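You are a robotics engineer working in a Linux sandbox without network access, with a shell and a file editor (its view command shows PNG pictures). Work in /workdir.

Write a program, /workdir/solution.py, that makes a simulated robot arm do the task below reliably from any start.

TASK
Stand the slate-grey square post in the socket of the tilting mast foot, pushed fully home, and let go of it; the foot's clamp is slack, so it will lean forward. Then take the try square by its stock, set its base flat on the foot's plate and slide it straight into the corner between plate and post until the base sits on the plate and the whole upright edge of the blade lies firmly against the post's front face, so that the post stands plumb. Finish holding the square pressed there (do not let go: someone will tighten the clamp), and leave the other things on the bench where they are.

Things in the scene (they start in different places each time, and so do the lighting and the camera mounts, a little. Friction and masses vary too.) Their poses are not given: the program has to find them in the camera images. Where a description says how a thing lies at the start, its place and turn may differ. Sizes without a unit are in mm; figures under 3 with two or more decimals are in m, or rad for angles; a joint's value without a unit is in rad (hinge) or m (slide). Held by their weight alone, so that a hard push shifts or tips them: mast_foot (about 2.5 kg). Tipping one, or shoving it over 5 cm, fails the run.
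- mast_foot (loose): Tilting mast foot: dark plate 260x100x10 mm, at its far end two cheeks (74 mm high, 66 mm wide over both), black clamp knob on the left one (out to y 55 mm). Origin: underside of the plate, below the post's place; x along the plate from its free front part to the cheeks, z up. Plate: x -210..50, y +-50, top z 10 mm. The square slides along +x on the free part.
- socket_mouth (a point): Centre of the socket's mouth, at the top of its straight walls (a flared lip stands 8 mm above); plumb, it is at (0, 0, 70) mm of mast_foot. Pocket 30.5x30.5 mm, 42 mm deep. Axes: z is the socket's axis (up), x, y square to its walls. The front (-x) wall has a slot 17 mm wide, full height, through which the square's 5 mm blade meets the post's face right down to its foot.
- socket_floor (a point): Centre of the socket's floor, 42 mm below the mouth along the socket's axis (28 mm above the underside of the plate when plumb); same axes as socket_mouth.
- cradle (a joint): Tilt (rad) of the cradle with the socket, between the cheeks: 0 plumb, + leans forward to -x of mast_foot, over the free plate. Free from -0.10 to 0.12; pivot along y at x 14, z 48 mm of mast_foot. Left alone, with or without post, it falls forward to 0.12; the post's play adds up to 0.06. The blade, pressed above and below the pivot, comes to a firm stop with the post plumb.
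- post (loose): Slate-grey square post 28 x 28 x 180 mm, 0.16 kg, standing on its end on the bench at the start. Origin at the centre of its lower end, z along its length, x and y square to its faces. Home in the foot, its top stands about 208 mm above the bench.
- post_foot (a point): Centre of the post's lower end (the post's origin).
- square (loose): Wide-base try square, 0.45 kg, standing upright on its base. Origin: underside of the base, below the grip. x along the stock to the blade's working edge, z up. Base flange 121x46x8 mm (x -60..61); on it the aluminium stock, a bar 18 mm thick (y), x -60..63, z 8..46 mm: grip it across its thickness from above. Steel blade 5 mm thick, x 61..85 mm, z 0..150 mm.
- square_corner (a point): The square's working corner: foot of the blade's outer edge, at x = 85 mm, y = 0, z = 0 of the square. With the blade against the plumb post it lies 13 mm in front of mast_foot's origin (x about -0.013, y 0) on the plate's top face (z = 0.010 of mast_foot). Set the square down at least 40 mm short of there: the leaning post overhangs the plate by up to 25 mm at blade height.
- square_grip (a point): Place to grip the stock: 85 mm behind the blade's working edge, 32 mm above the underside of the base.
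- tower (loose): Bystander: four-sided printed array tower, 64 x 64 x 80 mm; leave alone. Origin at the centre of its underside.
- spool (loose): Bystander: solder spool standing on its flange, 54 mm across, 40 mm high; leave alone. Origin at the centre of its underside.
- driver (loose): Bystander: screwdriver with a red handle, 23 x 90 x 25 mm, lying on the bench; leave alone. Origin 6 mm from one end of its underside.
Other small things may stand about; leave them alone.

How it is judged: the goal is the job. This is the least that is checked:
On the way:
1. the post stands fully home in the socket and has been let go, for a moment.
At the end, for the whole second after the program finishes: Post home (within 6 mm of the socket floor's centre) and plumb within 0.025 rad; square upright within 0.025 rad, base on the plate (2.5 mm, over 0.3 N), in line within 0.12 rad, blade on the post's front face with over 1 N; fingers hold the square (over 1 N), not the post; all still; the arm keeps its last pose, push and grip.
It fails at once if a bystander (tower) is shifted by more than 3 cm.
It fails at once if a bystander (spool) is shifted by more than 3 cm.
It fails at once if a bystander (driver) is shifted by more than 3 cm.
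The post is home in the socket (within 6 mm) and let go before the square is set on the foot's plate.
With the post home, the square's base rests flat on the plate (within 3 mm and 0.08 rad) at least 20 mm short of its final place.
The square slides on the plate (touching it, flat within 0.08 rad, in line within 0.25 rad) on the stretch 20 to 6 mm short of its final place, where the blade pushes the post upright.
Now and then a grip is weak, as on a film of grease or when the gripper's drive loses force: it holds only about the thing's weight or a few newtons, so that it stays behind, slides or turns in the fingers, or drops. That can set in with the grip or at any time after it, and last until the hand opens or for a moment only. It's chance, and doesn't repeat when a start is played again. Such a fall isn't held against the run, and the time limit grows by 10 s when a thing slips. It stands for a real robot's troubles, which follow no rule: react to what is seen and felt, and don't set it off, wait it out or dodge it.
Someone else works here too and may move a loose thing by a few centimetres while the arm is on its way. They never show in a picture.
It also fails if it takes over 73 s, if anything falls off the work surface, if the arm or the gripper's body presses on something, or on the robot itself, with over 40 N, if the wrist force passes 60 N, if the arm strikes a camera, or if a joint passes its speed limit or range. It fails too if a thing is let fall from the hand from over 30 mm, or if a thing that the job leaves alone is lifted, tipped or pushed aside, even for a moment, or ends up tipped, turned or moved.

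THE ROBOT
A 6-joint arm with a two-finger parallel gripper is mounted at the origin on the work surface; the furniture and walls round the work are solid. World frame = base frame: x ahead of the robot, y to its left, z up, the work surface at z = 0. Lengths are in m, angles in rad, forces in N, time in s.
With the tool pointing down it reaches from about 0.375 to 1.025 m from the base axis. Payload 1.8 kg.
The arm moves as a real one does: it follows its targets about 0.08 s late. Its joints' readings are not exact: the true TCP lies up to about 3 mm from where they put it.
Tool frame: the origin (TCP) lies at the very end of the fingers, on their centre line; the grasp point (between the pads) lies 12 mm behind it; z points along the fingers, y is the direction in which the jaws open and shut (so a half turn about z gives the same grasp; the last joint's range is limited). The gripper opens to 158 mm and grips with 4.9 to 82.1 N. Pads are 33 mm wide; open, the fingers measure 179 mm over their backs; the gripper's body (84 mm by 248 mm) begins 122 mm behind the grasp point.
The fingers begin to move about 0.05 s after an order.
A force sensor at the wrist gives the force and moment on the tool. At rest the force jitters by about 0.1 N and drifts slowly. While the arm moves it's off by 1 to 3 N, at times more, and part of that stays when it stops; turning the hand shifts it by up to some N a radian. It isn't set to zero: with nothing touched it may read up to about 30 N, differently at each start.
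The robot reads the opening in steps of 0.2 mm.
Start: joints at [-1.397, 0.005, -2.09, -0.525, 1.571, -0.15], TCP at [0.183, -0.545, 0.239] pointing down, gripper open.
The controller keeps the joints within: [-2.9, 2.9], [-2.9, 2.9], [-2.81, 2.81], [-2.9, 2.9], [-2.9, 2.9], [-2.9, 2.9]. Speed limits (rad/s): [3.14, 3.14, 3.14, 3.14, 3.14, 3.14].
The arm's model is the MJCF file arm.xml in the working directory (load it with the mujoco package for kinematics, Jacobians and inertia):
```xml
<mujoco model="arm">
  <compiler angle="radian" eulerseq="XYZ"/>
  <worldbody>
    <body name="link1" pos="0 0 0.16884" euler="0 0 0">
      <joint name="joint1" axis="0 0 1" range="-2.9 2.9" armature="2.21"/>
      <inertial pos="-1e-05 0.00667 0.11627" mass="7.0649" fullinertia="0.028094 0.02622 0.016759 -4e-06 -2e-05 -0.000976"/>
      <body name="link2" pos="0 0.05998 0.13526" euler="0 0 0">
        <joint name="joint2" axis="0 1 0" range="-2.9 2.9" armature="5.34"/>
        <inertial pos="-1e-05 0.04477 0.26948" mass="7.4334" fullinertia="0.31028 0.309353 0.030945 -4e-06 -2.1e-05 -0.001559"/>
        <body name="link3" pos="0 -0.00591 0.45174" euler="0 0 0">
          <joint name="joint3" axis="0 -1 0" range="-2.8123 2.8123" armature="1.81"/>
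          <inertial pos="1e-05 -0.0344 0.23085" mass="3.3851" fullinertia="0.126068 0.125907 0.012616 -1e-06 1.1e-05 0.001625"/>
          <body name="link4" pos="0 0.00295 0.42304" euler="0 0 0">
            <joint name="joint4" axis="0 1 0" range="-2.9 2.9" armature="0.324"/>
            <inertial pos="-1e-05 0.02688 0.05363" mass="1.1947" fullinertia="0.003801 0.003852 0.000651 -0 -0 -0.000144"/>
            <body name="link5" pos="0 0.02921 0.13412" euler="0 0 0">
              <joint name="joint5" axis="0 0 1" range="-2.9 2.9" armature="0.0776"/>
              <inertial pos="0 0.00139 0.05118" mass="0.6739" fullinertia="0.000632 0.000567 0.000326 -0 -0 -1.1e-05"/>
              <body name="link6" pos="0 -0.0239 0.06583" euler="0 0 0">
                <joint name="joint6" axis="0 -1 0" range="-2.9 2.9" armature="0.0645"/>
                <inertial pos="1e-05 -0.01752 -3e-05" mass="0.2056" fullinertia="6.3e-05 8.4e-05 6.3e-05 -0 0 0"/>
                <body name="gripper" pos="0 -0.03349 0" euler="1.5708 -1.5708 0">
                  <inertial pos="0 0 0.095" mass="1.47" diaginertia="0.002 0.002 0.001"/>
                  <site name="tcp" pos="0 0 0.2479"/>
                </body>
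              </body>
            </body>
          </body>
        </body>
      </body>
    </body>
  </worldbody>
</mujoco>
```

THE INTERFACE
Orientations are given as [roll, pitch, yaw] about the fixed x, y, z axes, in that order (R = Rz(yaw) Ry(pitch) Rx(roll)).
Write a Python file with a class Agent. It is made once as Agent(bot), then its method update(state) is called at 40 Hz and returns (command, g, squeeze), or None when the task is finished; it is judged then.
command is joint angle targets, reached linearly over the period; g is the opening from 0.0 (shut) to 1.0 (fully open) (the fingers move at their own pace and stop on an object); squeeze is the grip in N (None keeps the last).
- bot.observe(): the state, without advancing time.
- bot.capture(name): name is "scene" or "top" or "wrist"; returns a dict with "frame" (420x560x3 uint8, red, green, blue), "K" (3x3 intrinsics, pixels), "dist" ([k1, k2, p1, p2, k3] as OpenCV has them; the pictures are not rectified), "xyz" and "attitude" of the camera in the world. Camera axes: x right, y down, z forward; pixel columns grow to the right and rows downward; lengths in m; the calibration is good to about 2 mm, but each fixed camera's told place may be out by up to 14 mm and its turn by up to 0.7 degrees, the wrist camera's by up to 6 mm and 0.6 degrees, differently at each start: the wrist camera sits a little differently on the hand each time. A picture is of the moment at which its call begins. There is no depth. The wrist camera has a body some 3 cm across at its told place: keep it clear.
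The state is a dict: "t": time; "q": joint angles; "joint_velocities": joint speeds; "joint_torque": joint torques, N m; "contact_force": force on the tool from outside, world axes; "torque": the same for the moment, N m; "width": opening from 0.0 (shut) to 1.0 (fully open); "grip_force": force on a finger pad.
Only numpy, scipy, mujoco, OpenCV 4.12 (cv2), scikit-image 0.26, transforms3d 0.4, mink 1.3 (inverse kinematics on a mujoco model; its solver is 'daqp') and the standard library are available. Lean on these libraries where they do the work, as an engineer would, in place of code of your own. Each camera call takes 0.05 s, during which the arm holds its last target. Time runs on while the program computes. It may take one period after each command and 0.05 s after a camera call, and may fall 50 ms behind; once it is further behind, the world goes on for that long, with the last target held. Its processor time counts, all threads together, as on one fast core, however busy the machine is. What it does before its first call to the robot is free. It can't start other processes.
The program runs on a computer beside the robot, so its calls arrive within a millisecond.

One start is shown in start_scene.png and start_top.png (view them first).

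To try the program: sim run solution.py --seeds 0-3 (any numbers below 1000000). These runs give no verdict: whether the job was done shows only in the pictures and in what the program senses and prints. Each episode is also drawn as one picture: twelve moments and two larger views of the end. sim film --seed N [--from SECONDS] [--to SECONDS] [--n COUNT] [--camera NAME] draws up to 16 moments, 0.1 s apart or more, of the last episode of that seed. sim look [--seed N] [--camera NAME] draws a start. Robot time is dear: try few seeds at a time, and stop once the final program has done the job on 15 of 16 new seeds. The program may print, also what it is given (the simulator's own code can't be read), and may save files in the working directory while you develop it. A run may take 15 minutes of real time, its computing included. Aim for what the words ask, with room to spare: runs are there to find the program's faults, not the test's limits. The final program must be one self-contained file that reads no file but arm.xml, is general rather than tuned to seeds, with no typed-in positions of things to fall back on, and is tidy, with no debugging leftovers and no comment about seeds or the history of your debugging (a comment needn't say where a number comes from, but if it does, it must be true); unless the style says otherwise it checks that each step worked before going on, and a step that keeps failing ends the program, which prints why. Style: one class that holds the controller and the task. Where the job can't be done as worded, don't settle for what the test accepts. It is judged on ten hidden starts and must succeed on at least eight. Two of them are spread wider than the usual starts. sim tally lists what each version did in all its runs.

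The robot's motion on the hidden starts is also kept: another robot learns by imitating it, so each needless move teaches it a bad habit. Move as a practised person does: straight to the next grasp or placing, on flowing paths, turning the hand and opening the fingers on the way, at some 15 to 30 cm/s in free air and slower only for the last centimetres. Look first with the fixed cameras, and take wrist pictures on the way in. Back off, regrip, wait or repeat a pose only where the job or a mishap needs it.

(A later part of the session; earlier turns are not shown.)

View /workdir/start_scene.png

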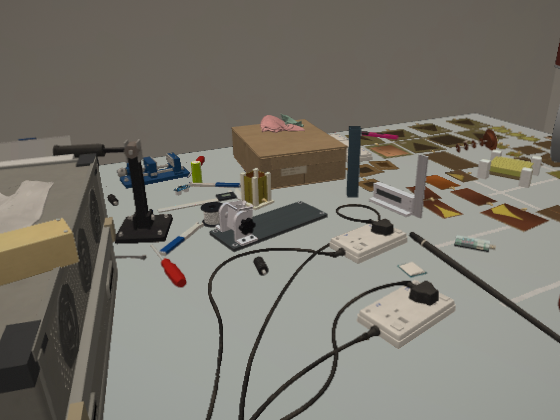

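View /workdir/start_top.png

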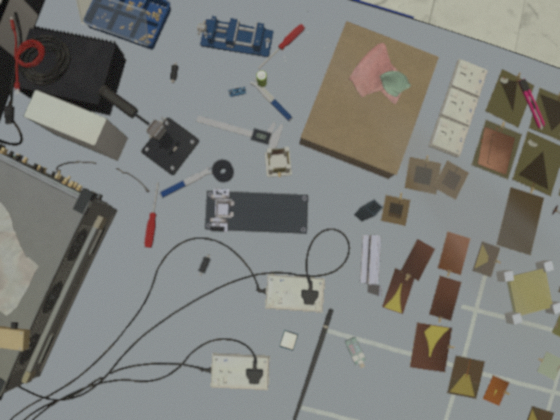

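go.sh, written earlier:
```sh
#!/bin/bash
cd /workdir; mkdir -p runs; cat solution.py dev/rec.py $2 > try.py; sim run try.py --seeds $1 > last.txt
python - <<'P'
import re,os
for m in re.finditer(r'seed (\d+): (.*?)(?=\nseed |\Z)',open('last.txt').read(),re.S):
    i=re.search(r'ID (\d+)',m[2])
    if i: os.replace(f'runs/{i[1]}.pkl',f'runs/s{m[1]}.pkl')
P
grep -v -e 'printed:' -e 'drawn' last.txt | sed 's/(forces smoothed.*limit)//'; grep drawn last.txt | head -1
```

```bash
cd /workdir && cp solution.py dev/solution_notes.py && cat -n solution.py | sed -n 1,420p
```

```bash
cd /workdir && cat -n solution.py | sed -n '421,$p'; cat dev/go.sh dev/rec.py dev/ed.py; sim tally | tail -20
```

```text
     1	"""Stand the post in the mast foot, then hold it plumb with the try square.
     2	
     3	Things are modelled as boxes. Their outlines are searched for in the fixed cameras' pictures and
     4	then followed in the wrist camera's by a Kalman filter, which also learns how that camera sits.
     5	The hand's path is a sum of overlapping smooth strokes; contacts are made under force control.
     6	"""
     7	import itertools
     8	import time
     9	from types import SimpleNamespace
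    10	
    11	import cv2
    12	import mink
    13	import mujoco
    14	import numpy as np
    15	from scipy.spatial.transform import Rotation
    16	
    17	DT = 0.025                  # control period, s
    18	EXPOSURE = 0.012            # allowance for the smear in pictures taken on the move, s
    19	FULL_OPENING = 0.158
    20	PAD_SETBACK = 0.012         # from the TCP back to the grasp point
    21	SENSOR_SETBACK = 0.248      # and to the force sensor
    22	SPEED, TURN_RATE = 0.28, 1.3
    23	UP = np.array([0.0, 0.0, 1.0])
    24	DOWNWARD = np.diag([1.0, -1.0, -1.0])
    25	
    26	POST_LENGTH, BLADE_EDGE = 0.180, 0.085
    27	PIVOT, SOCKET_FLOOR = np.array([0.014, 0, 0.048]), np.array([0, 0, 0.028])
    28	CRADLE_LEAN, POST_PLAY = 0.12, 0.06
    29	SOCKET_DEPTH = 0.050        # from the top of the lip to the floor
    30	POST_HOVER = 0.068          # the post's foot arrives this far above the socket's floor
    31	PLATE_TOP, PLUMB_FACE = 0.010, -0.013
    32	SLIDE = 0.047               # the square is set down this far short of its final place
    33	TRAVEL_HEIGHT = 0.235       # the fingertips clear the post, standing or home
    34	SQUARE_LIFT = 0.055
    35	FINGER_GAP, WIDE_GAP = 0.040, 0.070     # the fingers open this much wider than the thing; more while it may move
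    36	TRIES = 6
    37	
    38	
    39	class Mishap(Exception):
    40	    """A step did not work; the message says why."""
    41	
    42	
    43	class Slip(Mishap):
    44	    """The grip on the held thing is not to be trusted."""
    45	
    46	
    47	# ---------------------------------------------------------------- geometry
    48	
    49	def pose(xyz=(0, 0, 0), rotvec=(0, 0, 0)):
    50	    T = np.eye(4)
    51	    T[:3, :3] = Rotation.from_rotvec(rotvec).as_matrix()
    52	    T[:3, 3] = xyz
    53	    return T
    54	
    55	
    56	def inv(T):
    57	    return np.linalg.inv(T)
    58	
    59	
    60	def apply(T, points):
    61	    return np.asarray(points) @ T[:3, :3].T + T[:3, 3]
    62	
    63	
    64	def nudged(T, twist):
    65	    return T @ pose(twist[:3], twist[3:])
    66	
    67	
    68	def heading(T):
    69	    return np.arctan2(T[1, 0], T[0, 0])
    70	
    71	
    72	def wrap(angle):
    73	    return (angle + np.pi) % (2 * np.pi) - np.pi
    74	
    75	
    76	def hand_pose(h):
    77	    """The tool's pose for hand coordinates [x, y, z, yaw, tilt about x, tilt about y]."""
    78	    T = pose(h[:3], (h[4], h[5], 0)) @ pose(rotvec=h[3] * UP)
    79	    T[:3, :3] = T[:3, :3] @ DOWNWARD
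    80	    return T
    81	
    82	
    83	def hand_coordinates(T):
    84	    """The inverse of hand_pose, with the yaw that is nearest the middle of the wrist's range."""
    85	    tilt = Rotation.align_vectors(-T[:3, 2], UP)[0]
    86	    outward = np.arctan2(T[1, 3], T[0, 3])
    87	    yaw = outward + wrap(heading(tilt.inv().as_matrix() @ T[:3, :3]) - outward)
    88	    return np.r_[T[:3, 3], yaw, tilt.as_rotvec()[:2]]
    89	
    90	
    91	def progress(t, duration):
    92	    """Share of a stroke done after t seconds: a smooth start, steady speed, and a longer smooth stop."""
    93	    def ramped(s, ramp):
    94	        s = max(s, 0.0)
    95	        return s - ramp / 2 if s > ramp else (s - ramp / np.pi * np.sin(np.pi * s / ramp)) / 2
    96	    start, stop = min(0.4, 0.4 * duration), min(0.8, 0.6 * duration)
    97	    return min(1.0, (ramped(t, start) - ramped(t - duration + stop, stop)) / (duration - (start + stop) / 2))
    98	
    99	
   100	def deadband(x, band):
   101	    return x - np.clip(x, -band, band)
   102	
   103	
   104	def grid(half, step):
   105	    k = np.arange(-round(half / step), round(half / step) + 1) * step
   106	    return np.array([(x, y, 0) for x in k for y in k])
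   107	
   108	
   109	def turned(T, angles, axis=UP):
   110	    """Copies of the pose T, turned on the spot about an axis of the world."""
   111	    poses = np.tile(T, (len(angles), 1, 1))
   112	    poses[:, :3, :3] = Rotation.from_rotvec(np.outer(angles, axis)).as_matrix() @ T[:3, :3]
   113	    return poses
   114	
   115	
   116	# ---------------------------------------------------------------- models and pictures
   117	
   118	def boxes_mm(rows):
   119	    return np.array(rows, float).reshape(-1, 3, 2) / 1000
   120	
   121	
   122	def edge_samples(boxes, step):
   123	    """Rows of (point, direction, normal of one face, normal of the other) along the boxes' edges."""
   124	    rows = []
   125	    for box, along in itertools.product(boxes, range(3)):
   126	        a, b = (along + 1) % 3, (along + 2) % 3
   127	        length = box[along, 1] - box[along, 0]
   128	        n = max(1, round(length / step))
   129	        for i, j, k in itertools.product((0, 1), (0, 1), range(n)):
   130	            row = np.zeros((4, 3))
   131	            row[0, [along, a, b]] = box[along, 0] + length * (k + 0.5) / n, box[a, i], box[b, j]
   132	            row[1, along], row[2, a], row[3, b] = 1, 2 * i - 1, 2 * j - 1
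   133	            rows.append(row)
   134	    return np.array(rows)
   135	
   136	
   137	def make_thing(name, slot, exact, step, spots, span, yaws, rough=(), solid=(), marks=(), mark_sign=0,
   138	               bright=False, bluish=False, **grip):
   139	    """A thing's model and state. Boxes are (x0, x1, y0, y1, z0, z1) in mm.
   140	
   141	    exact boxes are measured every step metres, rough ones only help the search, and solid ones only
   142	    hide what is behind them. marks are boxes of which only the top face's edges are measured; they
   143	    stand out light (mark_sign 1) or dark (-1). At the spots the thing looks light if it is
   144	    bright, else dark. Its looks repeat after a turn of span, which the search divides into yaws.
   145	    T is its pose in the world or, while it is held, in the tool frame. guesses are other places
   146	    where the fixed cameras may have seen it, kept until the wrist camera has confirmed one.
   147	    """
   148	    edges = edge_samples(boxes_mm(exact), step)
   149	    marked = edge_samples(boxes_mm(marks), step).reshape(-1, 4, 3)
   150	    marked = marked[marked[:, 2:, 2].max(1) > 0]
   151	    return SimpleNamespace(
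   152	        name=name, slot=slice(6 * slot, 6 * slot + 6), bright=bright, bluish=bluish, span=span, yaws=yaws,
   153	        fine=np.concatenate([edges, marked]), mark=np.r_[np.zeros(len(edges)), np.full(len(marked), mark_sign)],
   154	        coarse=edge_samples(boxes_mm([*exact, *rough]), 0.022), boxes=boxes_mm([*exact, *rough, *solid]),
   155	        spots=np.array(spots) / 1000, T=None, guesses=[], held=False, tracked=False, **grip)
   156	
   157	
   158	def finger_boxes(opening):
   159	    """What the fingers and the gripper's body hide, in the tool frame, with some margin."""
   160	    y = 500 * opening
   161	    finger = [(-18, 18, y - 1.5, y + 12, -38, 3), (-18, 18, y, y + 21, -75, -30),
   162	              (-19, 19, y + 1, y + 24, -135, -70), (-13, 13, y, 125, -140, -127)]
   163	    other = [(x0, x1, -y1, -y0, z0, z1) for x0, x1, y0, y1, z0, z1 in finger]
   164	    return boxes_mm([*finger, *other, (-42, 19, -125, 125, -200, -140)])
   165	
   166	
   167	def hidden(points, eye, boxes):
   168	    """Which of the points have one of the boxes between them and the eye."""
   169	    ray = eye - points
   170	    ray = np.where(np.abs(ray) < 1e-9, 1e-9, ray)
   171	    out = np.zeros(ray.shape[:-1], bool)
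   172	    for box in boxes:
   173	        near, far = 0.0, 1.0
   174	        for k in range(3):
   175	            a = (box[k, 0] + 3e-4 - points[..., k]) / ray[..., k]
   176	            b = (box[k, 1] - 3e-4 - points[..., k]) / ray[..., k]
   177	            near, far = np.maximum(near, np.minimum(a, b)), np.minimum(far, np.maximum(a, b))
   178	        out |= near < far
   179	    return out
   180	
   181	
   182	def make_view(shot):
   183	    K = np.array(shot["K"], float)
   184	    image = cv2.undistort(shot["frame"], K, np.array(shot["dist"], float)).astype(np.float32)
   185	    T = pose(shot["xyz"], Rotation.from_euler("xyz", shot["attitude"]).as_rotvec())
   186	    return SimpleNamespace(K=K, told=T, T=T, image=image, grey=cv2.cvtColor(image, cv2.COLOR_RGB2GRAY),
   187	                           red=image[..., 0].copy(), hand=None, cues={})
   188	
   189	
   190	def search_cues(view, masked):
   191	    """Maps for the search: edge direction (as a doubled angle) at two blurs, and light and dark tone.
   192	
   193	    With masked, the parts of a wrist picture that show the gripper count neither for nor against.
   194	    """
   195	    if masked not in view.cues:
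   196	        clear = np.ones(view.grey.shape, np.float32)
   197	        for box in finger_boxes(view.opening) if masked else ():
   198	            p = apply(inv(view.T) @ view.hand, list(itertools.product(*box))) @ view.K.T
   199	            cv2.fillConvexPoly(clear, cv2.convexHull((p[:, :2] / np.maximum(p[:, 2:], 0.01)).astype(np.int32)), 0)
   200	        log = np.log(view.image + 20)
   201	        gx = cv2.Sobel(log, cv2.CV_32F, 1, 0, scale=1 / 8)
   202	        gy = cv2.Sobel(log, cv2.CV_32F, 0, 1, scale=1 / 8)
   203	        mean = np.full((1, 3), 1 / 3, np.float32)
   204	        xx, yy, xy = (cv2.transform(p, mean) for p in (gx * gx, gy * gy, gx * gy))
   205	        scale = clear / (xx + yy + 0.02 ** 2)
   206	        edges = cv2.merge([(xx - yy) * scale, 2 * xy * scale, clear])
   207	        few = log[::6, ::6].reshape(-1, 3)
   208	        bench = np.median(few[few.mean(1) > np.percentile(few.mean(1), 60)], axis=0)
   209	        r, g, b = (plane - level for plane, level in zip(cv2.split(log), bench))
   210	        light = np.clip(1.5 + (r + g + b) / 0.75, 0, 1)
   211	        grey = np.clip(1.5 - (np.abs(r - g) + np.abs(g - b)) / 0.2, 0, 1)
   212	        cool = np.clip(1.5 - (r - b) / 0.15, 0, 1)
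   213	        level = cv2.resize(np.uint8(view.grey), None, fx=1 / 8, fy=1 / 8, interpolation=cv2.INTER_NEAREST)
   214	        level = cv2.resize(cv2.medianBlur(level, 9), view.grey.shape[::-1])
   215	        lighter = np.clip(0.8 + 1.5 * np.log((view.grey + 20) / (level + 20.0)), 0, 1).astype(np.float32)
   216	        view.cues[masked] = SimpleNamespace(
   217	            soft=cv2.GaussianBlur(edges, (0, 0), 1.4), sharp=cv2.GaussianBlur(edges, (0, 0), 0.7),
   218	            light=0.7 + (np.minimum(light, lighter) * grey - 0.7) * clear, dark=0.7 + ((1 - light) * cool - 0.7) * clear)
   219	    return view.cues[masked]
   220	
   221	
   222	def best_match(view, thing, poses, shifts, sharp=False):
   223	    """(score, pose) of the thing's best match with the picture, over all poses and world shifts."""
   224	    cues = search_cues(view, view.hand is not None and not thing.held)
   225	    s = (shifts @ view.T[:3, :3] @ view.K.T).astype(np.float32)
   226	    def lookup(cue, p):
   227	        p = p.astype(np.float32)
   228	        z = np.maximum(p[:, 2:] + s[:, 2], 0.01)
   229	        return cv2.remap(cue, (p[:, :1] + s[:, 0]) / z, (p[:, 1:2] + s[:, 1]) / z, cv2.INTER_NEAREST)
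   230	
   231	    point, along, n1, n2 = thing.coarse.transpose(1, 0, 2)
   232	    rel = inv(view.T) @ poses
   233	    eye = inv(rel)[:, None, :3, 3]
   234	    front1, front2 = (((eye - point) * n).sum(-1) > 0 for n in (n1, n2))
   235	    drawn = (front1 | front2) if thing.bright else (front1 != front2)
   236	    i, j = np.nonzero(drawn & ~hidden(point, eye, thing.boxes))
   237	    KR, Kt = view.K @ rel[:, :3, :3], rel[:, :3, 3] @ view.K.T
   238	    p = np.einsum("nab,nb->na", KR[i], point[j]) + Kt[i]
   239	    d = np.einsum("nab,nb->na", KR[i], along[j])
   240	    d = (d[:, :2] - p[:, :2] / p[:, 2:] * d[:, 2:]) @ [1, 1j]
   241	    wanted = (-d * d / (np.abs(d) ** 2 + 1e-9)).astype(np.complex64)[:, None]
   242	    weight = np.abs(d) / np.bincount(i, np.abs(d))[i]
   243	    found = lookup(cues.sharp if sharp else cues.soft, p)
   244	    agreement = found[..., 0] * wanted.real + found[..., 1] * wanted.imag + 0.3 * (1 - found[..., 2])
   245	    edges = ((np.arange(len(poses))[:, None] == i) * weight).astype(np.float32) @ agreement
   246	    spots = (thing.spots @ KR.transpose(0, 2, 1) + Kt[:, None]).reshape(-1, 3)
   247	    tone = lookup(cues.light if thing.bright else cues.dark, spots).reshape(len(poses), -1, len(s)).mean(1)
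   248	    score = edges * (0.3 + 0.7 * tone ** 2)
   249	    i, j = np.unravel_index(score.argmax(), score.shape)
   250	    return score[i, j], pose(shifts[j]) @ poses[i]
   251	
   252	
   253	def measure_edges(view, thing, camera, T, blockers, reach):
   254	    """Find the thing's edges within reach (pixels) of where its pose T puts them.
   255	
   256	    Returns per visible sample: the offset (NaN where no edge shows), its derivatives with respect
   257	    to a twist of the camera and of the thing, and the model's axis along which the edge runs.
   258	    """
   259	    point, along, n1, n2 = thing.fine.transpose(1, 0, 2)
   260	    rel = inv(camera) @ T
   261	    eye = inv(rel)[:3, 3]
   262	    facing1, facing2 = (((eye - point) * n).sum(1) for n in (n1, n2))
   263	    marked = thing.mark != 0
   264	    top1, top2 = ((np.where(marked, n[:, 2], n @ T[2, :3]) > 0.7) & (f > 0) for n, f in ((n1, facing1), (n2, facing2)))
   265	    top = top1 | top2
   266	    inward = -np.where(np.where(top, top1, facing1 > facing2)[:, None], n2, n1)
   267	    outline = (facing1 > 0) != (facing2 > 0)
   268	    brighter_inside = np.where(marked, thing.mark > 0, top & thing.bright)
   269	    X = apply(rel, point)
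   270	    uv = X[:, :2] / X[:, 2:] * view.K[0, 0] + view.K[:2, 2]
   271	    keep = np.where(marked, top, outline | (top & thing.bright)) & (X[:, 2] > 0.03)
   272	    keep &= np.all((uv > 8) & (uv < np.array(view.grey.shape[::-1]) - 8), axis=1)
   273	    keep &= ~hidden(point, eye, thing.boxes)
   274	    for frame, boxes in blockers:
   275	        keep &= ~hidden(apply(inv(frame) @ T, point), (inv(frame) @ camera)[:3, 3], boxes)
   276	    if keep.sum() < 12:
   277	        return None
   278	    point, along, inward, X, uv, brighter_inside = (a[keep] for a in (point, along, inward, X, uv, brighter_inside))
   279	
   280	    lens = np.zeros((len(X), 2, 3))
   281	    lens[:, 0, 0] = lens[:, 1, 1] = 1
   282	    lens[:, :, 2] = -X[:, :2] / X[:, 2:]
   283	    lens *= view.K[0, 0] / X[:, 2, None, None]
   284	    tangent, inside = (np.einsum("nab,nb->na", lens, v @ rel[:3, :3].T) for v in (along, inward))
   285	    tangent /= np.linalg.norm(tangent, axis=1, keepdims=True) + 1e-9
   286	    normal = tangent[:, ::-1] * [1, -1]
   287	    normal *= np.where(((normal * inside).sum(1) > 0) == brighter_inside, 1, -1)[:, None]
   288	
   289	    plane = view.red if thing.bluish else view.grey
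   290	    steps = np.arange(-reach - 1, reach + 1.1, 0.5)
   291	    line = uv[:, None] + steps[:, None] * normal[:, None]
   292	    profile = sum(cv2.remap(plane, (line + k * tangent[:, None]).astype(np.float32), None, cv2.INTER_LINEAR)
   293	                  for k in (-1, 0, 1)) / 3
   294	    rise, steps = profile[:, 2:] - profile[:, :-2], steps[1:-1]
   295	    before, here, after = rise[:, :-2], rise[:, 1:-1], rise[:, 2:]
   296	    merit = np.where((here >= before) & (here > after) & (here > 3), np.sqrt(np.abs(here)), 0)
   297	    merit = merit * np.exp(-(steps[1:-1] / reach) ** 2)
   298	    at = np.arange(len(X)), merit.argmax(1)
   299	    vertex = (after[at] - before[at]) / np.maximum(2 * here[at] - before[at] - after[at], 1e-6) / 4
   300	    offset = np.where(merit[at] > 0, steps[1:-1][at[1]] + vertex, np.nan)
   301	
   302	    g = np.einsum("na,nab->nb", normal, lens)
   303	    g_thing = g @ rel[:3, :3]
   304	    jacobian = np.c_[-g, -np.cross(X, g), g_thing, np.cross(point, g_thing)]
   305	    return SimpleNamespace(offset=offset, jacobian=jacobian, axis=along.argmax(1), rise=rise, uv=uv, normal=normal)
   306	
   307	
   308	def likeliest_shift(edges, covariance):
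   309	    """The twists of camera and thing that put the most samples on edges, found by random search."""
   310	    J = edges.jacobian @ np.linalg.cholesky(covariance)
   311	    evidence = cv2.GaussianBlur(np.clip(edges.rise / 15, 0, 1), (7, 1), 1.5)
   312	    evidence[:, [0, -1]] = 0
   313	    _, pixels, directions = np.linalg.svd(J / np.sqrt(len(J)), full_matrices=False)
   314	    rng, best = np.random.default_rng(0), np.zeros(12)
   315	    for size in (8.0, 3.0, 1.2):
   316	        trials = best + (rng.normal(size=(600, 12)) * np.minimum(1.3, size / (pixels + 1e-9)) * (pixels > 0.3)) @ directions
   317	        trials[0] = best
   318	        at = np.clip(np.rint(2 * trials @ J.T).astype(int) + evidence.shape[1] // 2, 0, evidence.shape[1] - 1)
   319	        score = evidence[np.arange(len(J)), at].mean(1) - 0.005 * (trials ** 2).sum(1)
   320	        best = trials[score.argmax()]
   321	    return np.linalg.cholesky(covariance) @ best
   322	
   323	
   324	# ---------------------------------------------------------------- the agent
   325	
   326	class Agent:
   327	    def __init__(self, bot):
   328	        cv2.setNumThreads(1)
   329	        self.bot = bot
   330	        self.arm = mink.Configuration(mujoco.MjModel.from_xml_path("arm.xml"))
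   331	        self.reach = mink.FrameTask("tcp", "site", position_cost=1.0, orientation_cost=1.0)
   332	        cheeks = [(-8, 35, 25, 33, 10, 74), (-8, 35, -33, -25, 10, 74)]
   333	        lugs = [(-7.7, 32, 33, 53, 10, 17), (-7.7, 32, -53, -33, 10, 17)]
   334	        washers = [(x - 5.6, x + 5.6, y - 5.6, y + 5.6, 10, 10.5) for x in (-200.5, 40.5) for y in (-40.5, 40.5)]
   335	        cradle, knob = (-30, 20, -24, 24, 20, 81), (-6, 34, 33, 57, 28, 68)
   336	        self.foot = make_thing(
   337	            "foot", 1, [(-210, 50, -50, 50, 0, 10)], 0.008,
   338	            [(x, y, 10) for x in (-190, -140, -90, -45) for y in (-35, 35)], 2 * np.pi, 40,
   339	            rough=cheeks + lugs, solid=[cradle, knob], marks=lugs + washers, mark_sign=1)
   340	        bore = (-12, 12, -12, 12, 179, 180)
   341	        self.post = make_thing(
   342	            "post", 2, [(-14, 14, -14, 14, 0, 180)], 0.0035,
   343	            [(9 * k, -9 * k, z) for z in (20, 70, 120, 170) for k in (-1, 1)], np.pi / 2, 4,
   344	            marks=[bore], mark_sign=-1, bluish=True, thickness=0.028, grip_height=0.100, top=POST_LENGTH, squeeze=40.0)
   345	        flange, stock = (-59.7, 60.4, -22.5, 22.5, 0, 8), (-59.7, 62.4, -8.3, 8.3, 8, 46)     # less their chamfers
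   346	        label = (-50, 30, -8.4, 8.4, 21, 36)
   347	        self.square = make_thing(
   348	            "square", 3, [flange, stock, (61, 85, -2.4, 2.4, 0, 150)], 0.004,
   349	            [(x, y, z) for x in (-50, -17, 17, 50) for y, z in ((0, 46), (18, 8), (-18, 8))], 2 * np.pi, 36,
   350	            rough=[label], bright=True, thickness=0.018, grip_height=0.032, top=0.046, squeeze=60.0)
   351	        self.things = self.foot, self.post, self.square
   352	        self.mount = np.eye(4)      # the wrist camera's true frame in its told one
   353	        self.covariance = np.diag(np.r_[[0.003] * 3, [0.006] * 3, np.ones(18)] ** 2)
   354	        self.goal = self.joints = self.state = None
   355	        self.strokes = []           # (start, duration, change of the hand coordinates)
   356	        self.clock = 0.0
   357	        self.opening, self.squeeze = FULL_OPENING, 40.0
   358	        self.weak_for = 0           # periods for which the grip's force has been low
   359	        self.picked_from = None     # where the held thing stood
   360	        self.task = self.job()
   361	
   362	    # ------------------------------------------------------------ control
   363	
   364	    def update(self, state):
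   365	        self.tick_began = time.process_time()
   366	        self.state = state
   367	        self.hand = self.tool_pose(state["q"])
   368	        if self.goal is None:
   369	            self.joints = np.array(state["q"])
   370	            self.goal = hand_coordinates(self.hand)
   371	        try:
   372	            slip = self.feel()
   373	            self.task.throw(slip) if slip else next(self.task)
   374	        except StopIteration:
   375	            return None
   376	        except Mishap as mishap:
   377	            print(f"Stopped: {mishap}")
   378	            return None
   379	        self.clock += DT
   380	        self.strokes = [s for s in self.strokes if s[0] + s[1] > self.clock]
   381	        return self.solve_joints(hand_pose(self.target())), self.opening / FULL_OPENING, self.squeeze
   382	
   383	    def feel(self):
   384	        """A Slip if the fingers tell that the held thing is gone or that their force has dropped."""
   385	        for thing in self.things:
   386	            if thing.held and self.width() < thing.thickness - 0.004:
   387	                self.release(thing)
   388	                return Slip(f"the {thing.name} has left the fingers")
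   389	            if thing.held:
   390	                self.weak_for = self.weak_for + 1 if self.state["grip_force"] < 0.7 * self.squeeze else 0
   391	                if self.weak_for == 4:
   392	                    return Slip(f"the grip on the {thing.name} has gone weak")
   393	        return None
   394	
   395	    def tool_pose(self, q):
   396	        self.arm.update(np.array(q))
   397	        return self.arm.get_transform_frame_to_world("tcp", "site").as_matrix()
   398	
   399	    def solve_joints(self, T):
   400	        self.arm.update(self.joints)
   401	        self.reach.set_target(mink.SE3.from_matrix(T))
   402	        for _ in range(2):
   403	            self.arm.integrate_inplace(mink.solve_ik(self.arm, [self.reach], 1.0, "daqp", damping=1e-6), 1.0)
   404	        step = self.arm.q - self.joints
   405	        self.joints = self.joints + step / max(1.0, np.abs(step).max() / 0.1)
   406	        return self.joints
   407	
   408	    def target(self, later=0.0):
   409	        """The hand coordinates commanded now: the goal less what the strokes still have to cover."""
   410	        return self.goal - sum(change * (1 - progress(self.clock + later - start, duration))
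   411	                               for start, duration, change in self.strokes)
   412	
   413	    def time_left(self):
   414	        return max([start + duration - self.clock for start, duration, _ in self.strokes], default=0.0)
   415	
   416	    def move(self, goal, speed=SPEED, at_least=0.0, delay=0.0):
   417	        """Add a stroke from the present goal to a new one; it blends with those under way."""
   418	        change = goal - self.goal
   419	        steady = max(np.linalg.norm(change[:3]) / speed, np.linalg.norm(change[3:]) / TURN_RATE)
   420	        duration = max(steady + min(0.6, 0.2 + 0.7 * steady), at_least)
```

```text
   421	        self.strokes.append((self.clock + delay, duration, change))
   422	        self.goal = np.array(goal)
   423	        return duration
   424	
   425	    def shifted(self, xyz):
   426	        return self.goal + np.r_[xyz, 0, 0, 0]
   427	
   428	    def brake(self, seconds=0.24):
   429	        """Replace the strokes under way by the last part of one that stops smoothly."""
   430	        velocity = (self.target() - self.target(-DT)) / DT
   431	        duration = seconds / 0.6
   432	        self.goal = self.target() + velocity * seconds / 2
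   433	        self.strokes = [(self.clock + seconds - duration, duration, velocity * duration / 2)]
   434	
   435	    def travel(self, until=0.0, guard=np.inf, height=-np.inf):
   436	        """Follow the strokes until that many seconds of them are left or the hand is below that height.
   437	
   438	        If the force changes by more than guard, the hand draws back and the step fails.
   439	        """
   440	        tare = self.force()
   441	        while self.time_left() > until and self.hand[2, 3] > height:
   442	            yield
   443	            if np.linalg.norm(self.force() - tare) > guard:
   444	                self.goal, self.strokes = np.r_[self.hand[:3, 3], self.target()[3:]], []
   445	                self.move(self.shifted(0.008 * UP))
   446	                yield from self.travel()
   447	                held = any(thing.held for thing in self.things)
   448	                raise (Slip if held else Mishap)("the hand met something on its way")
   449	
   450	    def pause(self, seconds):
   451	        for _ in range(round(seconds / DT)):
   452	            yield
   453	
   454	    def breathe(self):
   455	        """Let the controller run if this period's computing time is used up."""
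   456	        if time.process_time() - self.tick_began > 0.016:
   457	            yield
   458	
   459	    def force(self):
   460	        return np.array(self.state["contact_force"])
   461	
   462	    def wrench(self):
   463	        return np.r_[self.state["contact_force"], self.state["torque"]]
   464	
   465	    def width(self):
   466	        return self.state["width"] * FULL_OPENING
   467	
   468	    # ------------------------------------------------------------ perception
   469	
   470	    def where(self, thing, hand=None):
   471	        return (self.hand if hand is None else hand) @ thing.T if thing.held else thing.T
   472	
   473	    def look(self):
   474	        """Take a wrist picture in passing; the path is led before and after it to bridge the hold."""
   475	        self.clock += DT
   476	        yield
   477	        view = make_view(self.bot.capture("wrist"))
   478	        view.hand, view.opening = self.hand, self.width()
   479	        soon = self.tool_pose(self.state["q"] + EXPOSURE * np.array(self.state["joint_velocities"]))
   480	        view.smear = np.linalg.norm((soon - self.hand)[:3] @ (0.1, 0, 0, 1))
   481	        self.clock += DT
   482	        yield
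   483	        return view
   484	
   485	    def find(self, thing, views):
   486	        """Search the arm's reach for a thing standing on the bench, in both fixed cameras.
   487	
   488	        The cameras' errors differ, so each may place the thing a few centimetres from the other.
   489	        """
   490	        turn = thing.span / thing.yaws
   491	        step = 0.01 if thing is self.foot else 0.007
   492	        candidates = []
   493	        for x, y, _ in grid(1.0, 0.1):
   494	            pixels = [view.K @ apply(inv(view.T), (x, y, 0)) for view in views]
   495	            if 0.35 < np.hypot(x, y) < 1.0 and all(0 < u < 560 * w and 0 < v < 420 * w for u, v, w in pixels):
   496	                poses = turned(pose((x, y, 0)), np.arange(thing.yaws) * turn)
   497	                candidates.append(best_match(views[0], thing, poses, grid(0.05, step)))
   498	                yield from self.breathe()
   499	        results = []
   500	        for (_, start), flip in itertools.product(sorted(candidates, key=lambda c: -c[0])[:8], (0, np.pi)):
   501	            matches, T = [], turned(start, [flip])[0]
   502	            for view, half in zip(views, (0.04, 0.07)):
   503	                _, T = best_match(view, thing, turned(T, np.arange(-1, 2) * turn / 2), grid(half, 0.005))
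   504	                matches.append(best_match(view, thing, turned(T, np.arange(-3, 4) * turn / 4), grid(0.009, 0.0023), True))
   505	                yield from self.breathe()
   506	            (first_score, first), (second_score, second) = matches
   507	            second[:3, 3] = (first[:3, 3] + second[:3, 3]) / 2
   508	            results.append((first_score + second_score, second))
   509	        self.note("find", thing.name, max(r[0] for r in results), results)
   510	        for score, T in sorted(results, key=lambda r: -r[0]):
   511	            if score > 0.55 and all(np.linalg.norm((T - other)[:2, 3]) > 0.1 for other in thing.guesses):
   512	                thing.guesses.append(T)
   513	        if not thing.guesses:
   514	            raise Mishap(f"the fixed cameras do not show the {thing.name}")
   515	        thing.T = thing.guesses.pop(0)
   516	
   517	    def note(self, *a):
   518	        pass
   519	
   520	    def fit(self, view, thing, start, P):
   521	        """An iterated Kalman update, from the covariance P, of the thing's pose and the camera's mount.
   522	
   523	        None unless the picture's edges of every direction agree with the outcome.
   524	        """
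   525	        blockers = [(view.hand, finger_boxes(view.opening))]
   526	        blockers += [(self.where(t, view.hand), t.boxes) for t in self.things if t is not thing]
   527	        x, both = np.zeros(24), np.r_[:6, thing.slot]
   528	        for reach in (14, 3.5, 2.5, 2.5):
   529	            T = nudged(start, x[thing.slot])
   530	            edges = measure_edges(view, thing, view.told @ nudged(self.mount, x[:6]),
   531	                                  view.hand @ T if thing.held else T, blockers, reach)
   532	            if edges is None:
   533	                return None
   534	            if reach > 10:
   535	                x[both] = likeliest_shift(edges, P[np.ix_(both, both)])
   536	                continue
   537	            shown = np.isfinite(edges.offset)
   538	            J = np.zeros((shown.sum(), 24))
   539	            J[:, both] = edges.jacobian[shown]
   540	            z = edges.offset[shown] + J @ x
   541	            for _ in range(3):
   542	                weight = 0.6 / (1 + ((z - J @ x) / (0.25 * reach)) ** 2)
   543	                information = inv(P) + J.T * weight @ J
   544	                x = np.linalg.solve(information, J.T @ (weight * z))
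   545	            yield from self.breathe()
   546	        agrees = np.abs(edges.offset) < 1.2
   547	        counts = np.where(shown, 1.0, 0.5)      # an edge that does not show may only lack contrast
   548	        shares = [agrees[along].sum() / counts[along].sum() for along in edges.axis == np.c_[:3] if along.sum() >= 4]
   549	        good = len(shares) >= 2 and min(shares) > 0.38 and agrees.sum() > 0.63 * counts.sum()
   550	        self.note("fit", thing.name, good, 2 * agrees.sum() - len(agrees), np.array(shares), 1000 * x[thing.slot][:3], x[thing.slot][3:], view, edges)
   551	        if not good:
   552	            return None
   553	        return SimpleNamespace(start=start, x=x, covariance=inv(information), merit=2 * agrees.sum() - len(agrees))
   554	
   555	    def measure(self, view, thing, starts, spread, fresh=True):
   556	        """Fit the thing from each of the start poses and keep the best fit; False if none is good.
   557	
   558	        spread is all the doubt about a fresh start, or else what is added to the filter's own.
   559	        """
   560	        P = self.covariance.copy()
   561	        if fresh:
   562	            P[thing.slot] = P[:, thing.slot] = 0
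   563	        smear = np.zeros(24)
   564	        smear[thing.slot][:2] = 0.0 if thing.held else view.smear
   565	        P += np.diag(smear ** 2)
   566	        P[:6, :6] += np.diag(np.square([3e-4] * 3 + [5e-4] * 3))
   567	        P[thing.slot, thing.slot] += np.diag(np.square(spread))
   568	        fits = []
   569	        for start in starts:
   570	            fits.append((yield from self.fit(view, thing, start, P)))
   571	        best = max(filter(None, fits), key=lambda fit: fit.merit, default=None)
   572	        if best is None:
   573	            return False
   574	        thing.T, thing.tracked, thing.guesses = best.start, True, []
   575	        self.covariance, self.mount = best.covariance + np.diag(smear ** 2), nudged(self.mount, best.x[:6])
   576	        for each in self.things:
   577	            each.T = nudged(each.T, best.x[each.slot])
   578	        return True
   579	
   580	    def support(self, points):
   581	        """Height of the plate or the bench under the points."""
   582	        x, y, _ = apply(inv(self.foot.T), points).T
   583	        return np.where((np.abs(x + 0.08) < 0.13) & (np.abs(y) < 0.05), PLATE_TOP, 0.0) + self.foot.T[2, 3]
   584	
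   585	    def upright(self, thing, T):
   586	        """The pose T, stood level on what is under it."""
   587	        return pose((*T[:2, 3], 0.0 if thing is self.foot else self.support(T[:3, 3])), heading(T) * UP)
   588	
   589	    def search(self, view, thing, poses, half, step):
   590	        """(score, pose) of the best match among the poses, shifted by up to half over bench and plate."""
   591	        view.T = view.told @ self.mount
   592	        shifts = grid(half, step)
   593	        if thing is not self.foot:
   594	            middle = apply(poses[0], thing.spots.mean(0))
   595	            shifts[:, 2] = self.support(middle + shifts) - self.support(middle)
   596	        matches = []
   597	        for some in np.array_split(poses, min(len(poses), 1 + len(poses) * len(shifts) // 6000)):
   598	            matches.append(best_match(view, thing, some, shifts))
   599	            yield from self.breathe()
   600	        T = max(matches, key=lambda m: m[0])[1]
   601	        return best_match(view, thing, turned(T, np.arange(-4, 5) * thing.span / thing.yaws / 12), grid(0.006, 0.001), True)
   602	
   603	    def follow(self, view, thing):
   604	        """Update a thing at rest from a wrist picture, if it is still in its place."""
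   605	        drift = [1e-3, 1e-3, 1e-4 if thing is self.square else 4e-4, 5e-4, 5e-4, 4e-3]
   606	        return thing.tracked and (yield from self.measure(view, thing, [thing.T], drift, fresh=False))
   607	
   608	    def settle(self, view, thing, starts):
   609	        """Measure a thing afresh: resting level or, failing that, on something uneven."""
   610	        sag = 4e-4 if thing is self.square else 1.5e-3
   611	        level, uneven = [5e-3, 5e-3, sag, 2e-3, 2e-3, 0.05], [5e-3, 5e-3, 5e-3, 0.07, 0.07, 0.07]
   612	        if starts[0][2, 2] > 0.7 and (yield from self.measure(view, thing, [self.upright(thing, T) for T in starts], level)):
   613	            return True
   614	        return thing is not self.foot and (yield from self.measure(view, thing, starts, uneven))
   615	
   616	    def spot(self, view, thing):
   617	        """Search for a thing at rest within a few centimetres of its last place, and measure it."""
   618	        turns = np.arange(-4, 5) * min(thing.span / thing.yaws / 2, 0.18)
   619	        score, T = yield from self.search(view, thing, turned(thing.T, turns), 0.06, 0.003)
   620	        self.note("search", thing.name, score, T[:3, 3], heading(T))
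   621	        # But for its blade, the square looks the same from either end.
   622	        return (yield from self.settle(view, thing, turned(T, (0, np.pi) if thing is self.square else (0,))))
   623	
   624	    def watch(self, view, thing):
   625	        return (yield from self.follow(view, thing)) or (yield from self.spot(view, thing))
   626	
   627	    def check_held(self, view, thing):
   628	        """Update a thing's pose in the hand from a wrist picture; it must not have moved much."""
   629	        creep = [7e-4, 1e-4, 7e-4, 5e-4, 6e-3, 5e-4] if thing is self.post else [7e-4, 1e-4, 1e-4, 3e-4, 5e-4, 5e-4]
   630	        if not (yield from self.measure(view, thing, [thing.T], creep, fresh=False)):
   631	            raise Slip(f"the {thing.name} has shifted in the fingers")
   632	
   633	    def find_held(self, view, thing):
   634	        """Search for a thing that has slid or turned between the pads."""
   635	        view.T = view.told @ self.mount
   636	        pads = pose((0, 0, -PAD_SETBACK))
   637	        slides = [(x, 0, z) for x in np.arange(-0.024, 0.025, 0.002)
   638	                  for z in np.arange(-0.012, thing.top - thing.grip_height + 0.012, 0.003)]
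   639	        starts = [thing.T]
   640	        for turns in np.split(np.arange(-12, 13) * 0.04, 5):
   641	            poses = np.array([view.hand @ pads @ pose(rotvec=(0, turn, 0)) @ inv(pads) @ thing.T for turn in turns])
   642	            starts.append(inv(view.hand) @ best_match(view, thing, poses, slides @ view.hand[:3, :3].T)[1])
   643	            yield from self.breathe()
   644	        was = thing.T
   645	        yield from self.measure(view, thing, starts, [5e-3, 3e-4, 6e-3, 2e-3, 0.05, 2e-3])
   646	        self.note("heldsearch", (inv(was) @ thing.T)[:3, 2:].ravel())
   647	
   648	    def find_leaning_post(self, view):
   649	        """Whether a wrist picture shows the post in the socket, home or not."""
   650	        for height in (0, 0.015, 0.03):
   651	            start = self.socket() @ pose(height * UP, (0, -POST_PLAY / 2, 0))
   652	            if (yield from self.measure(view, self.post, [start], [2e-3, 2e-3, 8e-3, 0.02, 0.04, 0.05])):
   653	                return True
   654	        return False
   655	
   656	    def find_again(self, thing):
   657	        """Rise, so that the camera looks down on where a thing was lost, and search there."""
   658	        lost_at = thing.T[:3, 3].copy()
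   659	        rise = self.move(self.above(self.goal), speed=0.2)
   660	        outward = np.arctan2(lost_at[1], lost_at[0])
   661	        self.move(hand_coordinates(hand_pose(np.r_[lost_at[:2] - 0.04 * np.array([np.cos(outward), np.sin(outward)]),
   662	                                                   TRAVEL_HEIGHT + 0.03, outward, 0, 0])), delay=0.8 * rise)
   663	        yield from self.travel()
   664	        view = yield from self.look()
   665	        yield from self.watch(view, self.foot)
   666	        if thing is self.post and (yield from self.find_leaning_post(view)):
   667	            return
   668	        ground = pose((*lost_at[:2], self.support(lost_at)))
   669	        standing = turned(ground, heading(thing.T) + np.arange(-7, 8) * 0.11)
   670	        matches = [(yield from self.search(view, thing, standing, 0.15, 0.005))]
   671	        if thing is self.post:
   672	            lying = turned(ground, np.arange(0, np.pi, 0.08)) @ pose((-POST_LENGTH / 2, 0, 0.014), (0, np.pi / 2, 0))
< truncated lines 253-438 >
...   self.opening = thing.thickness + FINGER_GAP
   859	        yield from self.pause(0.15)
   860	        while self.width() < self.opening - 0.01:
   861	            yield
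   862	        view = yield from self.look()
   863	        if thing is self.post and self.on_axis(0.02):
   864	            found = yield from self.find_leaning_post(view)
   865	        else:
   866	            thing.T, thing.tracked = self.upright(thing, thing.T), False
   867	            found = (yield from self.settle(view, thing, [thing.T])) or (yield from self.spot(view, thing))
   868	        if not found:
   869	            yield from self.find_again(thing)
   870	
   871	    def put_aside(self, thing):
   872	        """Set a slipping thing down on the nearest safe place: where it came from, or the foot."""
   873	        def resting():
   874	            if thing is self.post:
   875	                return self.on_axis(0.008, below=0.015)
   876	            return self.in_line() and (inv(self.foot.T) @ self.where(thing))[2, 3] < PLATE_TOP + 0.003
   877	
   878	        if not resting() and np.linalg.norm((self.where(thing) - self.picked_from)[:3, 3]) > 0.015:
   879	            yield from self.find_held((yield from self.look()), thing)
   880	        if resting():
   881	            yield from self.let_go(thing)
   882	            return
   883	        if thing is self.post and (self.on_axis(0.003) or self.on_axis(0.008, below=0.04)):
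   884	            return      # the socket is the nearest safe place
   885	        now = self.where(thing)
   886	        along = np.clip(apply(inv(self.foot.T), now[:3, 3])[0], -0.18, -0.08)
   887	        places = [self.foot.T @ pose((along, 0, PLATE_TOP)) if thing is self.post else self.on_plate(SLIDE)]
   888	        if self.picked_from[2, 2] > 0.995:
   889	            places.append(self.picked_from)
   890	        place = min(places, key=lambda T: np.linalg.norm((T - now)[:2, 3]))
   891	        if thing is self.post:
   892	            place = pose(place[:3, 3], np.arctan2(-now[0, 1], now[1, 1]) * UP)
   893	        clearance = max(now[2, 3] - place[2, 3], 0.0)
   894	        if np.linalg.norm((place - now)[:2, 3]) > 0.01:
   895	            clearance = max(clearance + 0.008, 0.02)
   896	        yield from self.set_down(thing, place, clearance)
   897	
   898	    # ------------------------------------------------------------ standing the post
   899	
   900	    def socket(self, lean=CRADLE_LEAN):
   901	        """Pose of the socket's floor with the cradle leaning forward."""
   902	        return self.foot.T @ pose(PIVOT, (0, -lean, 0)) @ pose(SOCKET_FLOOR - PIVOT)
   903	
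   904	    def post_foot(self):
   905	        """Where the post's lower end is, seen from the socket's floor."""
   906	        return (inv(self.socket()) @ self.where(self.post))[:3, 3]
   907	
   908	    def on_axis(self, within, below=POST_HOVER + 0.008):
   909	        """Whether the post's foot is that near the socket's axis, and lower than that above its floor."""
   910	        x, y, height = self.post_foot()
   911	        return np.hypot(x, y) < within and height < below
   912	
   913	    def over_socket(self, height):
   914	        """Hand coordinates that hold the post on the socket's axis, the jaws along the plate."""
   915	        options = [self.holding_at(self.post, self.socket() @ pose(height * UP, side * np.pi / 2 * UP)) for side in (-1, 1)]
   916	        return min(options, key=lambda h: abs(h[3] - np.arctan2(h[1], h[0])))
   917	
   918	    def stand_post(self):
   919	        post = self.post
   920	        if not post.held:
   921	            yield from self.pick(post)
   922	        if self.where(post)[2, 2] < 0.7:
   923	            yield from self.right_post()
   924	            yield from self.locate(post)
   925	            yield from self.pick(post)
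   926	        if not self.on_axis(0.004) and not self.on_axis(0.008, below=0.04):
   927	            yield from self.carry(post, lambda: self.over_socket(POST_HOVER))
   928	        yield from self.insert()
   929	        yield from self.let_go(post)
   930	        self.move(self.above(self.goal), speed=0.24)
   931	        yield from self.travel(0.3)
   932	        view = yield from self.look()
   933	        if not (yield from self.find_leaning_post(view)) or np.linalg.norm(self.post_foot()) > 0.006:
   934	            raise Mishap("the post does not stand home in the socket")
   935	        self.note("home", self.post_foot() * 1000)
   936	
   937	    def right_post(self):
   938	        """Stand the fallen post on the plate, with the hand leaning sideways, which the wrist does best."""
   939	        lift = self.move(np.r_[self.goal[:2], 0.2, self.goal[3:]], speed=0.2)
   940	        yield from self.travel(0.3 * lift)
   941	        view = yield from self.look()
   942	        yield from self.find_held(view, self.post)
   943	        xyz = apply(self.foot.T, (-0.13, 0, PLATE_TOP))
   944	        options = [pose(xyz, (np.arctan2(xyz[1], xyz[0]) + side * np.pi / 2) * UP) for side in (-1, 1)]
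   945	        place = min(options, key=lambda T: (T @ inv(self.post.T))[:3, 2] @ self.foot.T[:3, 0])
   946	        yield from self.set_down(self.post, place, 0.09)
   947	
   948	    def insert(self, push_force=9.0):
   949	        """Feed the post down the socket's axis, yielding sideways, until it is pushed firmly home."""
   950	        axis = self.socket()[:3, 2]
   951	        tare, speed, firm = self.force(), 0.0, 0
   952	        for _ in range(round(5 / DT)):
   953	            height = self.post_foot()[2]
   954	            if height > SOCKET_DEPTH + 0.006:
   955	                tare += 0.3 * (self.force() - tare)
   956	            force = self.force() - tare
   957	            push = force @ axis
   958	            limit = np.interp(height, [0.006, 0.016, 0.040, 0.046, 0.054, 0.062], [0.012, 0.06, 0.06, 0.03, 0.03, 0.05])
   959	            speed = min(speed + 0.01, limit * np.clip(1 - push / push_force, -0.3, 1))
   960	            give = 0.001 * deadband(force - push * axis, 1.5) * (height > 0.005)
   961	            self.goal = self.shifted((give - speed * axis) * DT)
   962	            self.note("ins", 1000 * self.post_foot(), force, self.state["torque"], 1000 * (self.goal[:3] - self.hand[:3, 3]))
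   963	            firm = firm + 1 if push > 0.65 * push_force else 0
   964	            if firm >= 4 and height < 0.004:
   965	                return
   966	            if height < -0.008:
   967	                raise Slip("the post slides in the fingers")
   968	            if firm > 30:
   969	                break
   970	            yield
   971	        self.move(self.over_socket(POST_HOVER), speed=0.1)
   972	        yield from self.travel()
   973	        raise Mishap("the post sticks on its way into the socket")
   974	
   975	    # ------------------------------------------------------------ plumbing it
   976	
   977	    def on_plate(self, short, height=0.0):
   978	        """Pose of the square in line with the post, that far short of its final place."""
   979	        return self.foot.T @ pose((PLUMB_FACE - BLADE_EDGE - short, 0, PLATE_TOP + height))
   980	
   981	    def in_line(self):
   982	        """Whether the square is over the plate and points at the post."""
   983	        T = inv(self.foot.T) @ self.where(self.square)
   984	        return abs(T[1, 3]) < 0.02 and -0.18 < T[0, 3] < -0.08 and abs(heading(T)) < 0.2
   985	
   986	    def plumb_post(self):
   987	        if not self.square.held:
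   988	            yield from self.pick(self.square)
   989	        height = 0.012 if self.in_line() else SQUARE_LIFT - PLATE_TOP
   990	        yield from self.carry(self.square, lambda: self.holding_at(self.square, self.on_plate(SLIDE, height)))
   991	        self.move(self.holding_at(self.square, self.on_plate(SLIDE, 0.005)), speed=0.12)
   992	        yield from self.travel(0.1, guard=15)
   993	        yield from self.press()
   994	
   995	    def press(self, down_force=6.0, push_force=6.0):
   996	        """Set the square down and slide it, kept flat on the plate, until the blade meets a firm stop."""
   997	        R = self.foot.T[:3, :3]
   998	        tare = self.wrench()
   999	        landed, speed, drag, tipping, pressed_at = 0, 0.0, 0.0, 0.0, []
  1000	        tilt = self.goal[4:]
  1001	        for tick in range(round(8 / DT)):
  1002	            if tick < 8:
  1003	                tare += 0.3 * (self.wrench() - tare)
  1004	            base = self.where(self.square)
  1005	            force, moment = np.split(self.wrench() - tare, 2)
  1006	            moment = moment - np.cross(base[:3, 3] - apply(self.hand, -SENSOR_SETBACK * UP), force)
  1007	            force, moment = force @ R, moment @ R
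  1008	            corner = apply(inv(self.foot.T) @ base, (BLADE_EDGE, 0, 0))
  1009	            short, push = PLUMB_FACE - corner[0], -force[0] - drag
  1010	            height = corner[2] - PLATE_TOP
  1011	            if short < -0.006 or height < -0.005 or landed and height > 0.005 or np.linalg.norm(self.goal[4:] - tilt) > 0.022:
  1012	                raise Slip("the square does not sit in the fingers as it did")
  1013	            landed += force[2] > down_force / 2
  1014	            sink, turn = 0.012, np.zeros(3)
  1015	            if landed:
  1016	                sink = np.clip(0.001 * deadband(down_force - force[2], 1.0 if short > 0.003 else 3.0), -0.01, 0.01)
  1017	            if landed and short > 0.003:
  1018	                # Tip towards the side that does not bear, while the load is near an edge of the base.
  1019	                turn[:2] = np.array([0.12, 0.06]) * deadband(moment[:2], np.array([0.012, 0.03]) * max(force[2], down_force))
  1020	                tipping += 0.2 * (abs(moment[1]) / max(force[2], 2.0) - tipping)
  1021	            if landed > 3:
  1022	                if short > 0.028:
  1023	                    drag += 0.3 * push
  1024	                limit = np.interp(short, [0.004, 0.016], [0.009, 0.015 if tipping > 0.05 else 0.045])
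  1025	                speed = min(speed + 0.005, limit * np.clip(1 - push / push_force, -0.5, 1))
  1026	            self.goal = self.goal + DT * np.r_[R @ (speed, 0, -sink), 0, (R @ turn)[:2]]
  1027	            self.note("prs", 1000 * short, 1000 * corner[1:], force, 1000 * np.array([-moment[1], moment[0]]) / max(force[2], 1), drag, 1000 * (self.goal[:3] - self.hand[:3, 3]) @ R, self.goal[4:] @ R[:2, :2])
  1028	            pressed_at = pressed_at + [short] if push > 0.7 * push_force and force[2] > 2.5 and short < 0.003 else []
  1029	            if len(pressed_at) >= 14 and np.ptp(pressed_at[-14:]) < 2e-4:
  1030	                return
  1031	            yield
  1032	        raise Slip("the square does not come to a firm stop")
#!/bin/bash
cd /workdir; mkdir -p runs; cat solution.py dev/rec.py $2 > try.py; sim run try.py --seeds $1 > last.txt
python - <<'P'
import re,os
for m in re.finditer(r'seed (\d+): (.*?)(?=\nseed |\Z)',open('last.txt').read(),re.S):
    i=re.search(r'ID (\d+)',m[2])
    if i: os.replace(f'runs/{i[1]}.pkl',f'runs/s{m[1]}.pkl')
P
grep -v -e 'printed:' -e 'drawn' last.txt | sed 's/(forces smoothed.*limit)//'; grep drawn last.txt | head -1

_Base = Agent
class _Bot:
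    def __init__(s,b,a): s.b=b; s.a=a
    def observe(s): return s.b.observe()
    def capture(s,n):
        d=s.b.capture(n); s.a._pics.append((n,s.a.state['t'],d,s.a.hand,s.a.width())); return d
class Agent(_Base):
    def __init__(s,bot):
        s._pics=[];s._log=[];s._notes=[];s._id=time.time_ns()
        super().__init__(_Bot(bot,s))
    def note(s,*a):
        ex=None
        if a[0]=='find': a=a[:-1]
        if a[0]=='fit' and isinstance(a[-1],SimpleNamespace): ex=(len(s._pics)-1,a[-1].uv,a[-1].normal,a[-1].offset); a=a[:-2]
        txt=' '.join(np.array2string(x,precision=3,suppress_small=True,max_line_width=200) if isinstance(x,np.ndarray) else f'{x:.3f}' if isinstance(x,(float,np.floating)) else str(x) for x in a)
        s._notes.append((s.state['t'],txt,ex))
    def update(s,st):
        if getattr(s,'_hold',0):
            s._hold+=1;s.state=st;s.hand=s.tool_pose(st['q']);r=s._last
            if s._hold%15==2: s.note('hold',(s.force()-s._f0)@s.foot.T[:3,:3],1000*(s.hand[:3,3]-s._p0)@s.foot.T[:3,:3],st['grip_force'])
            if s._hold>48:
                r=None
                for n in('scene','wrist'): s.bot.capture(n)
                s._dump(st)
            return r
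        try: r=super().update(st)
        except Exception:
            import traceback;traceback.print_exc();r=None
        s._log.append((st,s.target(),s.hand,s.opening))
        if r is None and HOLD:
            s._hold=1;s._f0=s.force();s._p0=s.hand[:3,3].copy();return s._last
        s._last=r
        if r is None or 72.5<st['t']<72.6: s._dump(st)
        return r
    def _dump(s,st):
            import pickle
            pickle.dump((s._pics,s._log,s._notes,s.mount),open(f'runs/{s._id}.pkl','wb'));print('ID',s._id,'t',st['t'])
HOLD=False
s=open('solution.py').read()
def rep(a,b):
    global s
    assert s.count(a)==1,(s.count(a),a)
    s=s.replace(a,b)
def between(a,b,new):
    global s
    assert s.count(a)==1,a
    i=s.index(a);j=s.index(b,i) if b else len(s)
    s=s[:i]+new+s[j:]
def save(): open('solution.py','w').write(s)
versions 1-2: 6 runs
version 3, try.py: 1 runs, on seeds 0; peak wrist force 8 N, highest fall 0 mm, largest shift of a thing to be left alone 0 mm
version 4, try.py: 2 runs, on seeds 0-1; peak wrist force 17 N, highest fall 2 mm, largest shift of a thing to be left alone 0 mm
version 5, try.py: 4 runs, on seeds 0-3; peak wrist force 27 N, highest fall 0 mm, largest shift of a thing to be left alone 0 mm
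version 6, try.py: 4 runs, on seeds 1-4; peak wrist force 11 N, highest fall 0 mm, largest shift of a thing to be left alone 0 mm
version 7, try.py: 8 runs, on seeds 5-12; peak wrist force 12 N, highest fall 8 mm, largest shift of a thing to be left alone 0 mm
version 8, try.py: 2 runs, on seeds 9,11; peak wrist force 11 N, highest fall 0 mm, largest shift of a thing to be left alone 0 mm
version 9, try.py: 2 runs, on seeds 13-14; peak wrist force 10 N, highest fall 54 mm, largest shift of a thing to be left alone 0 mm
version 10, try.py: 1 runs, on seeds 15; peak wrist force 12 N, highest fall 0 mm, largest shift of a thing to be left alone 0 mm
version 11, try.py: 1 runs, on seeds 16; peak wrist force 12 N, highest fall 24 mm, largest shift of a thing to be left alone 0 mm
version 12, try.py: 1 runs, on seeds 17; peak wrist force 9 N, highest fall 0 mm, largest shift of a thing to be left alone 0 mm
version 13, try.py: 1 runs, on seeds 18; peak wrist force 9 N, highest fall 0 mm, largest shift of a thing to be left alone 0 mm
version 14, try.py: 8 runs, on seeds 20-27; peak wrist force 12 N, highest fall 0 mm, largest shift of a thing to be left alone 0 mm
The program as it stands hasn't run.
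```

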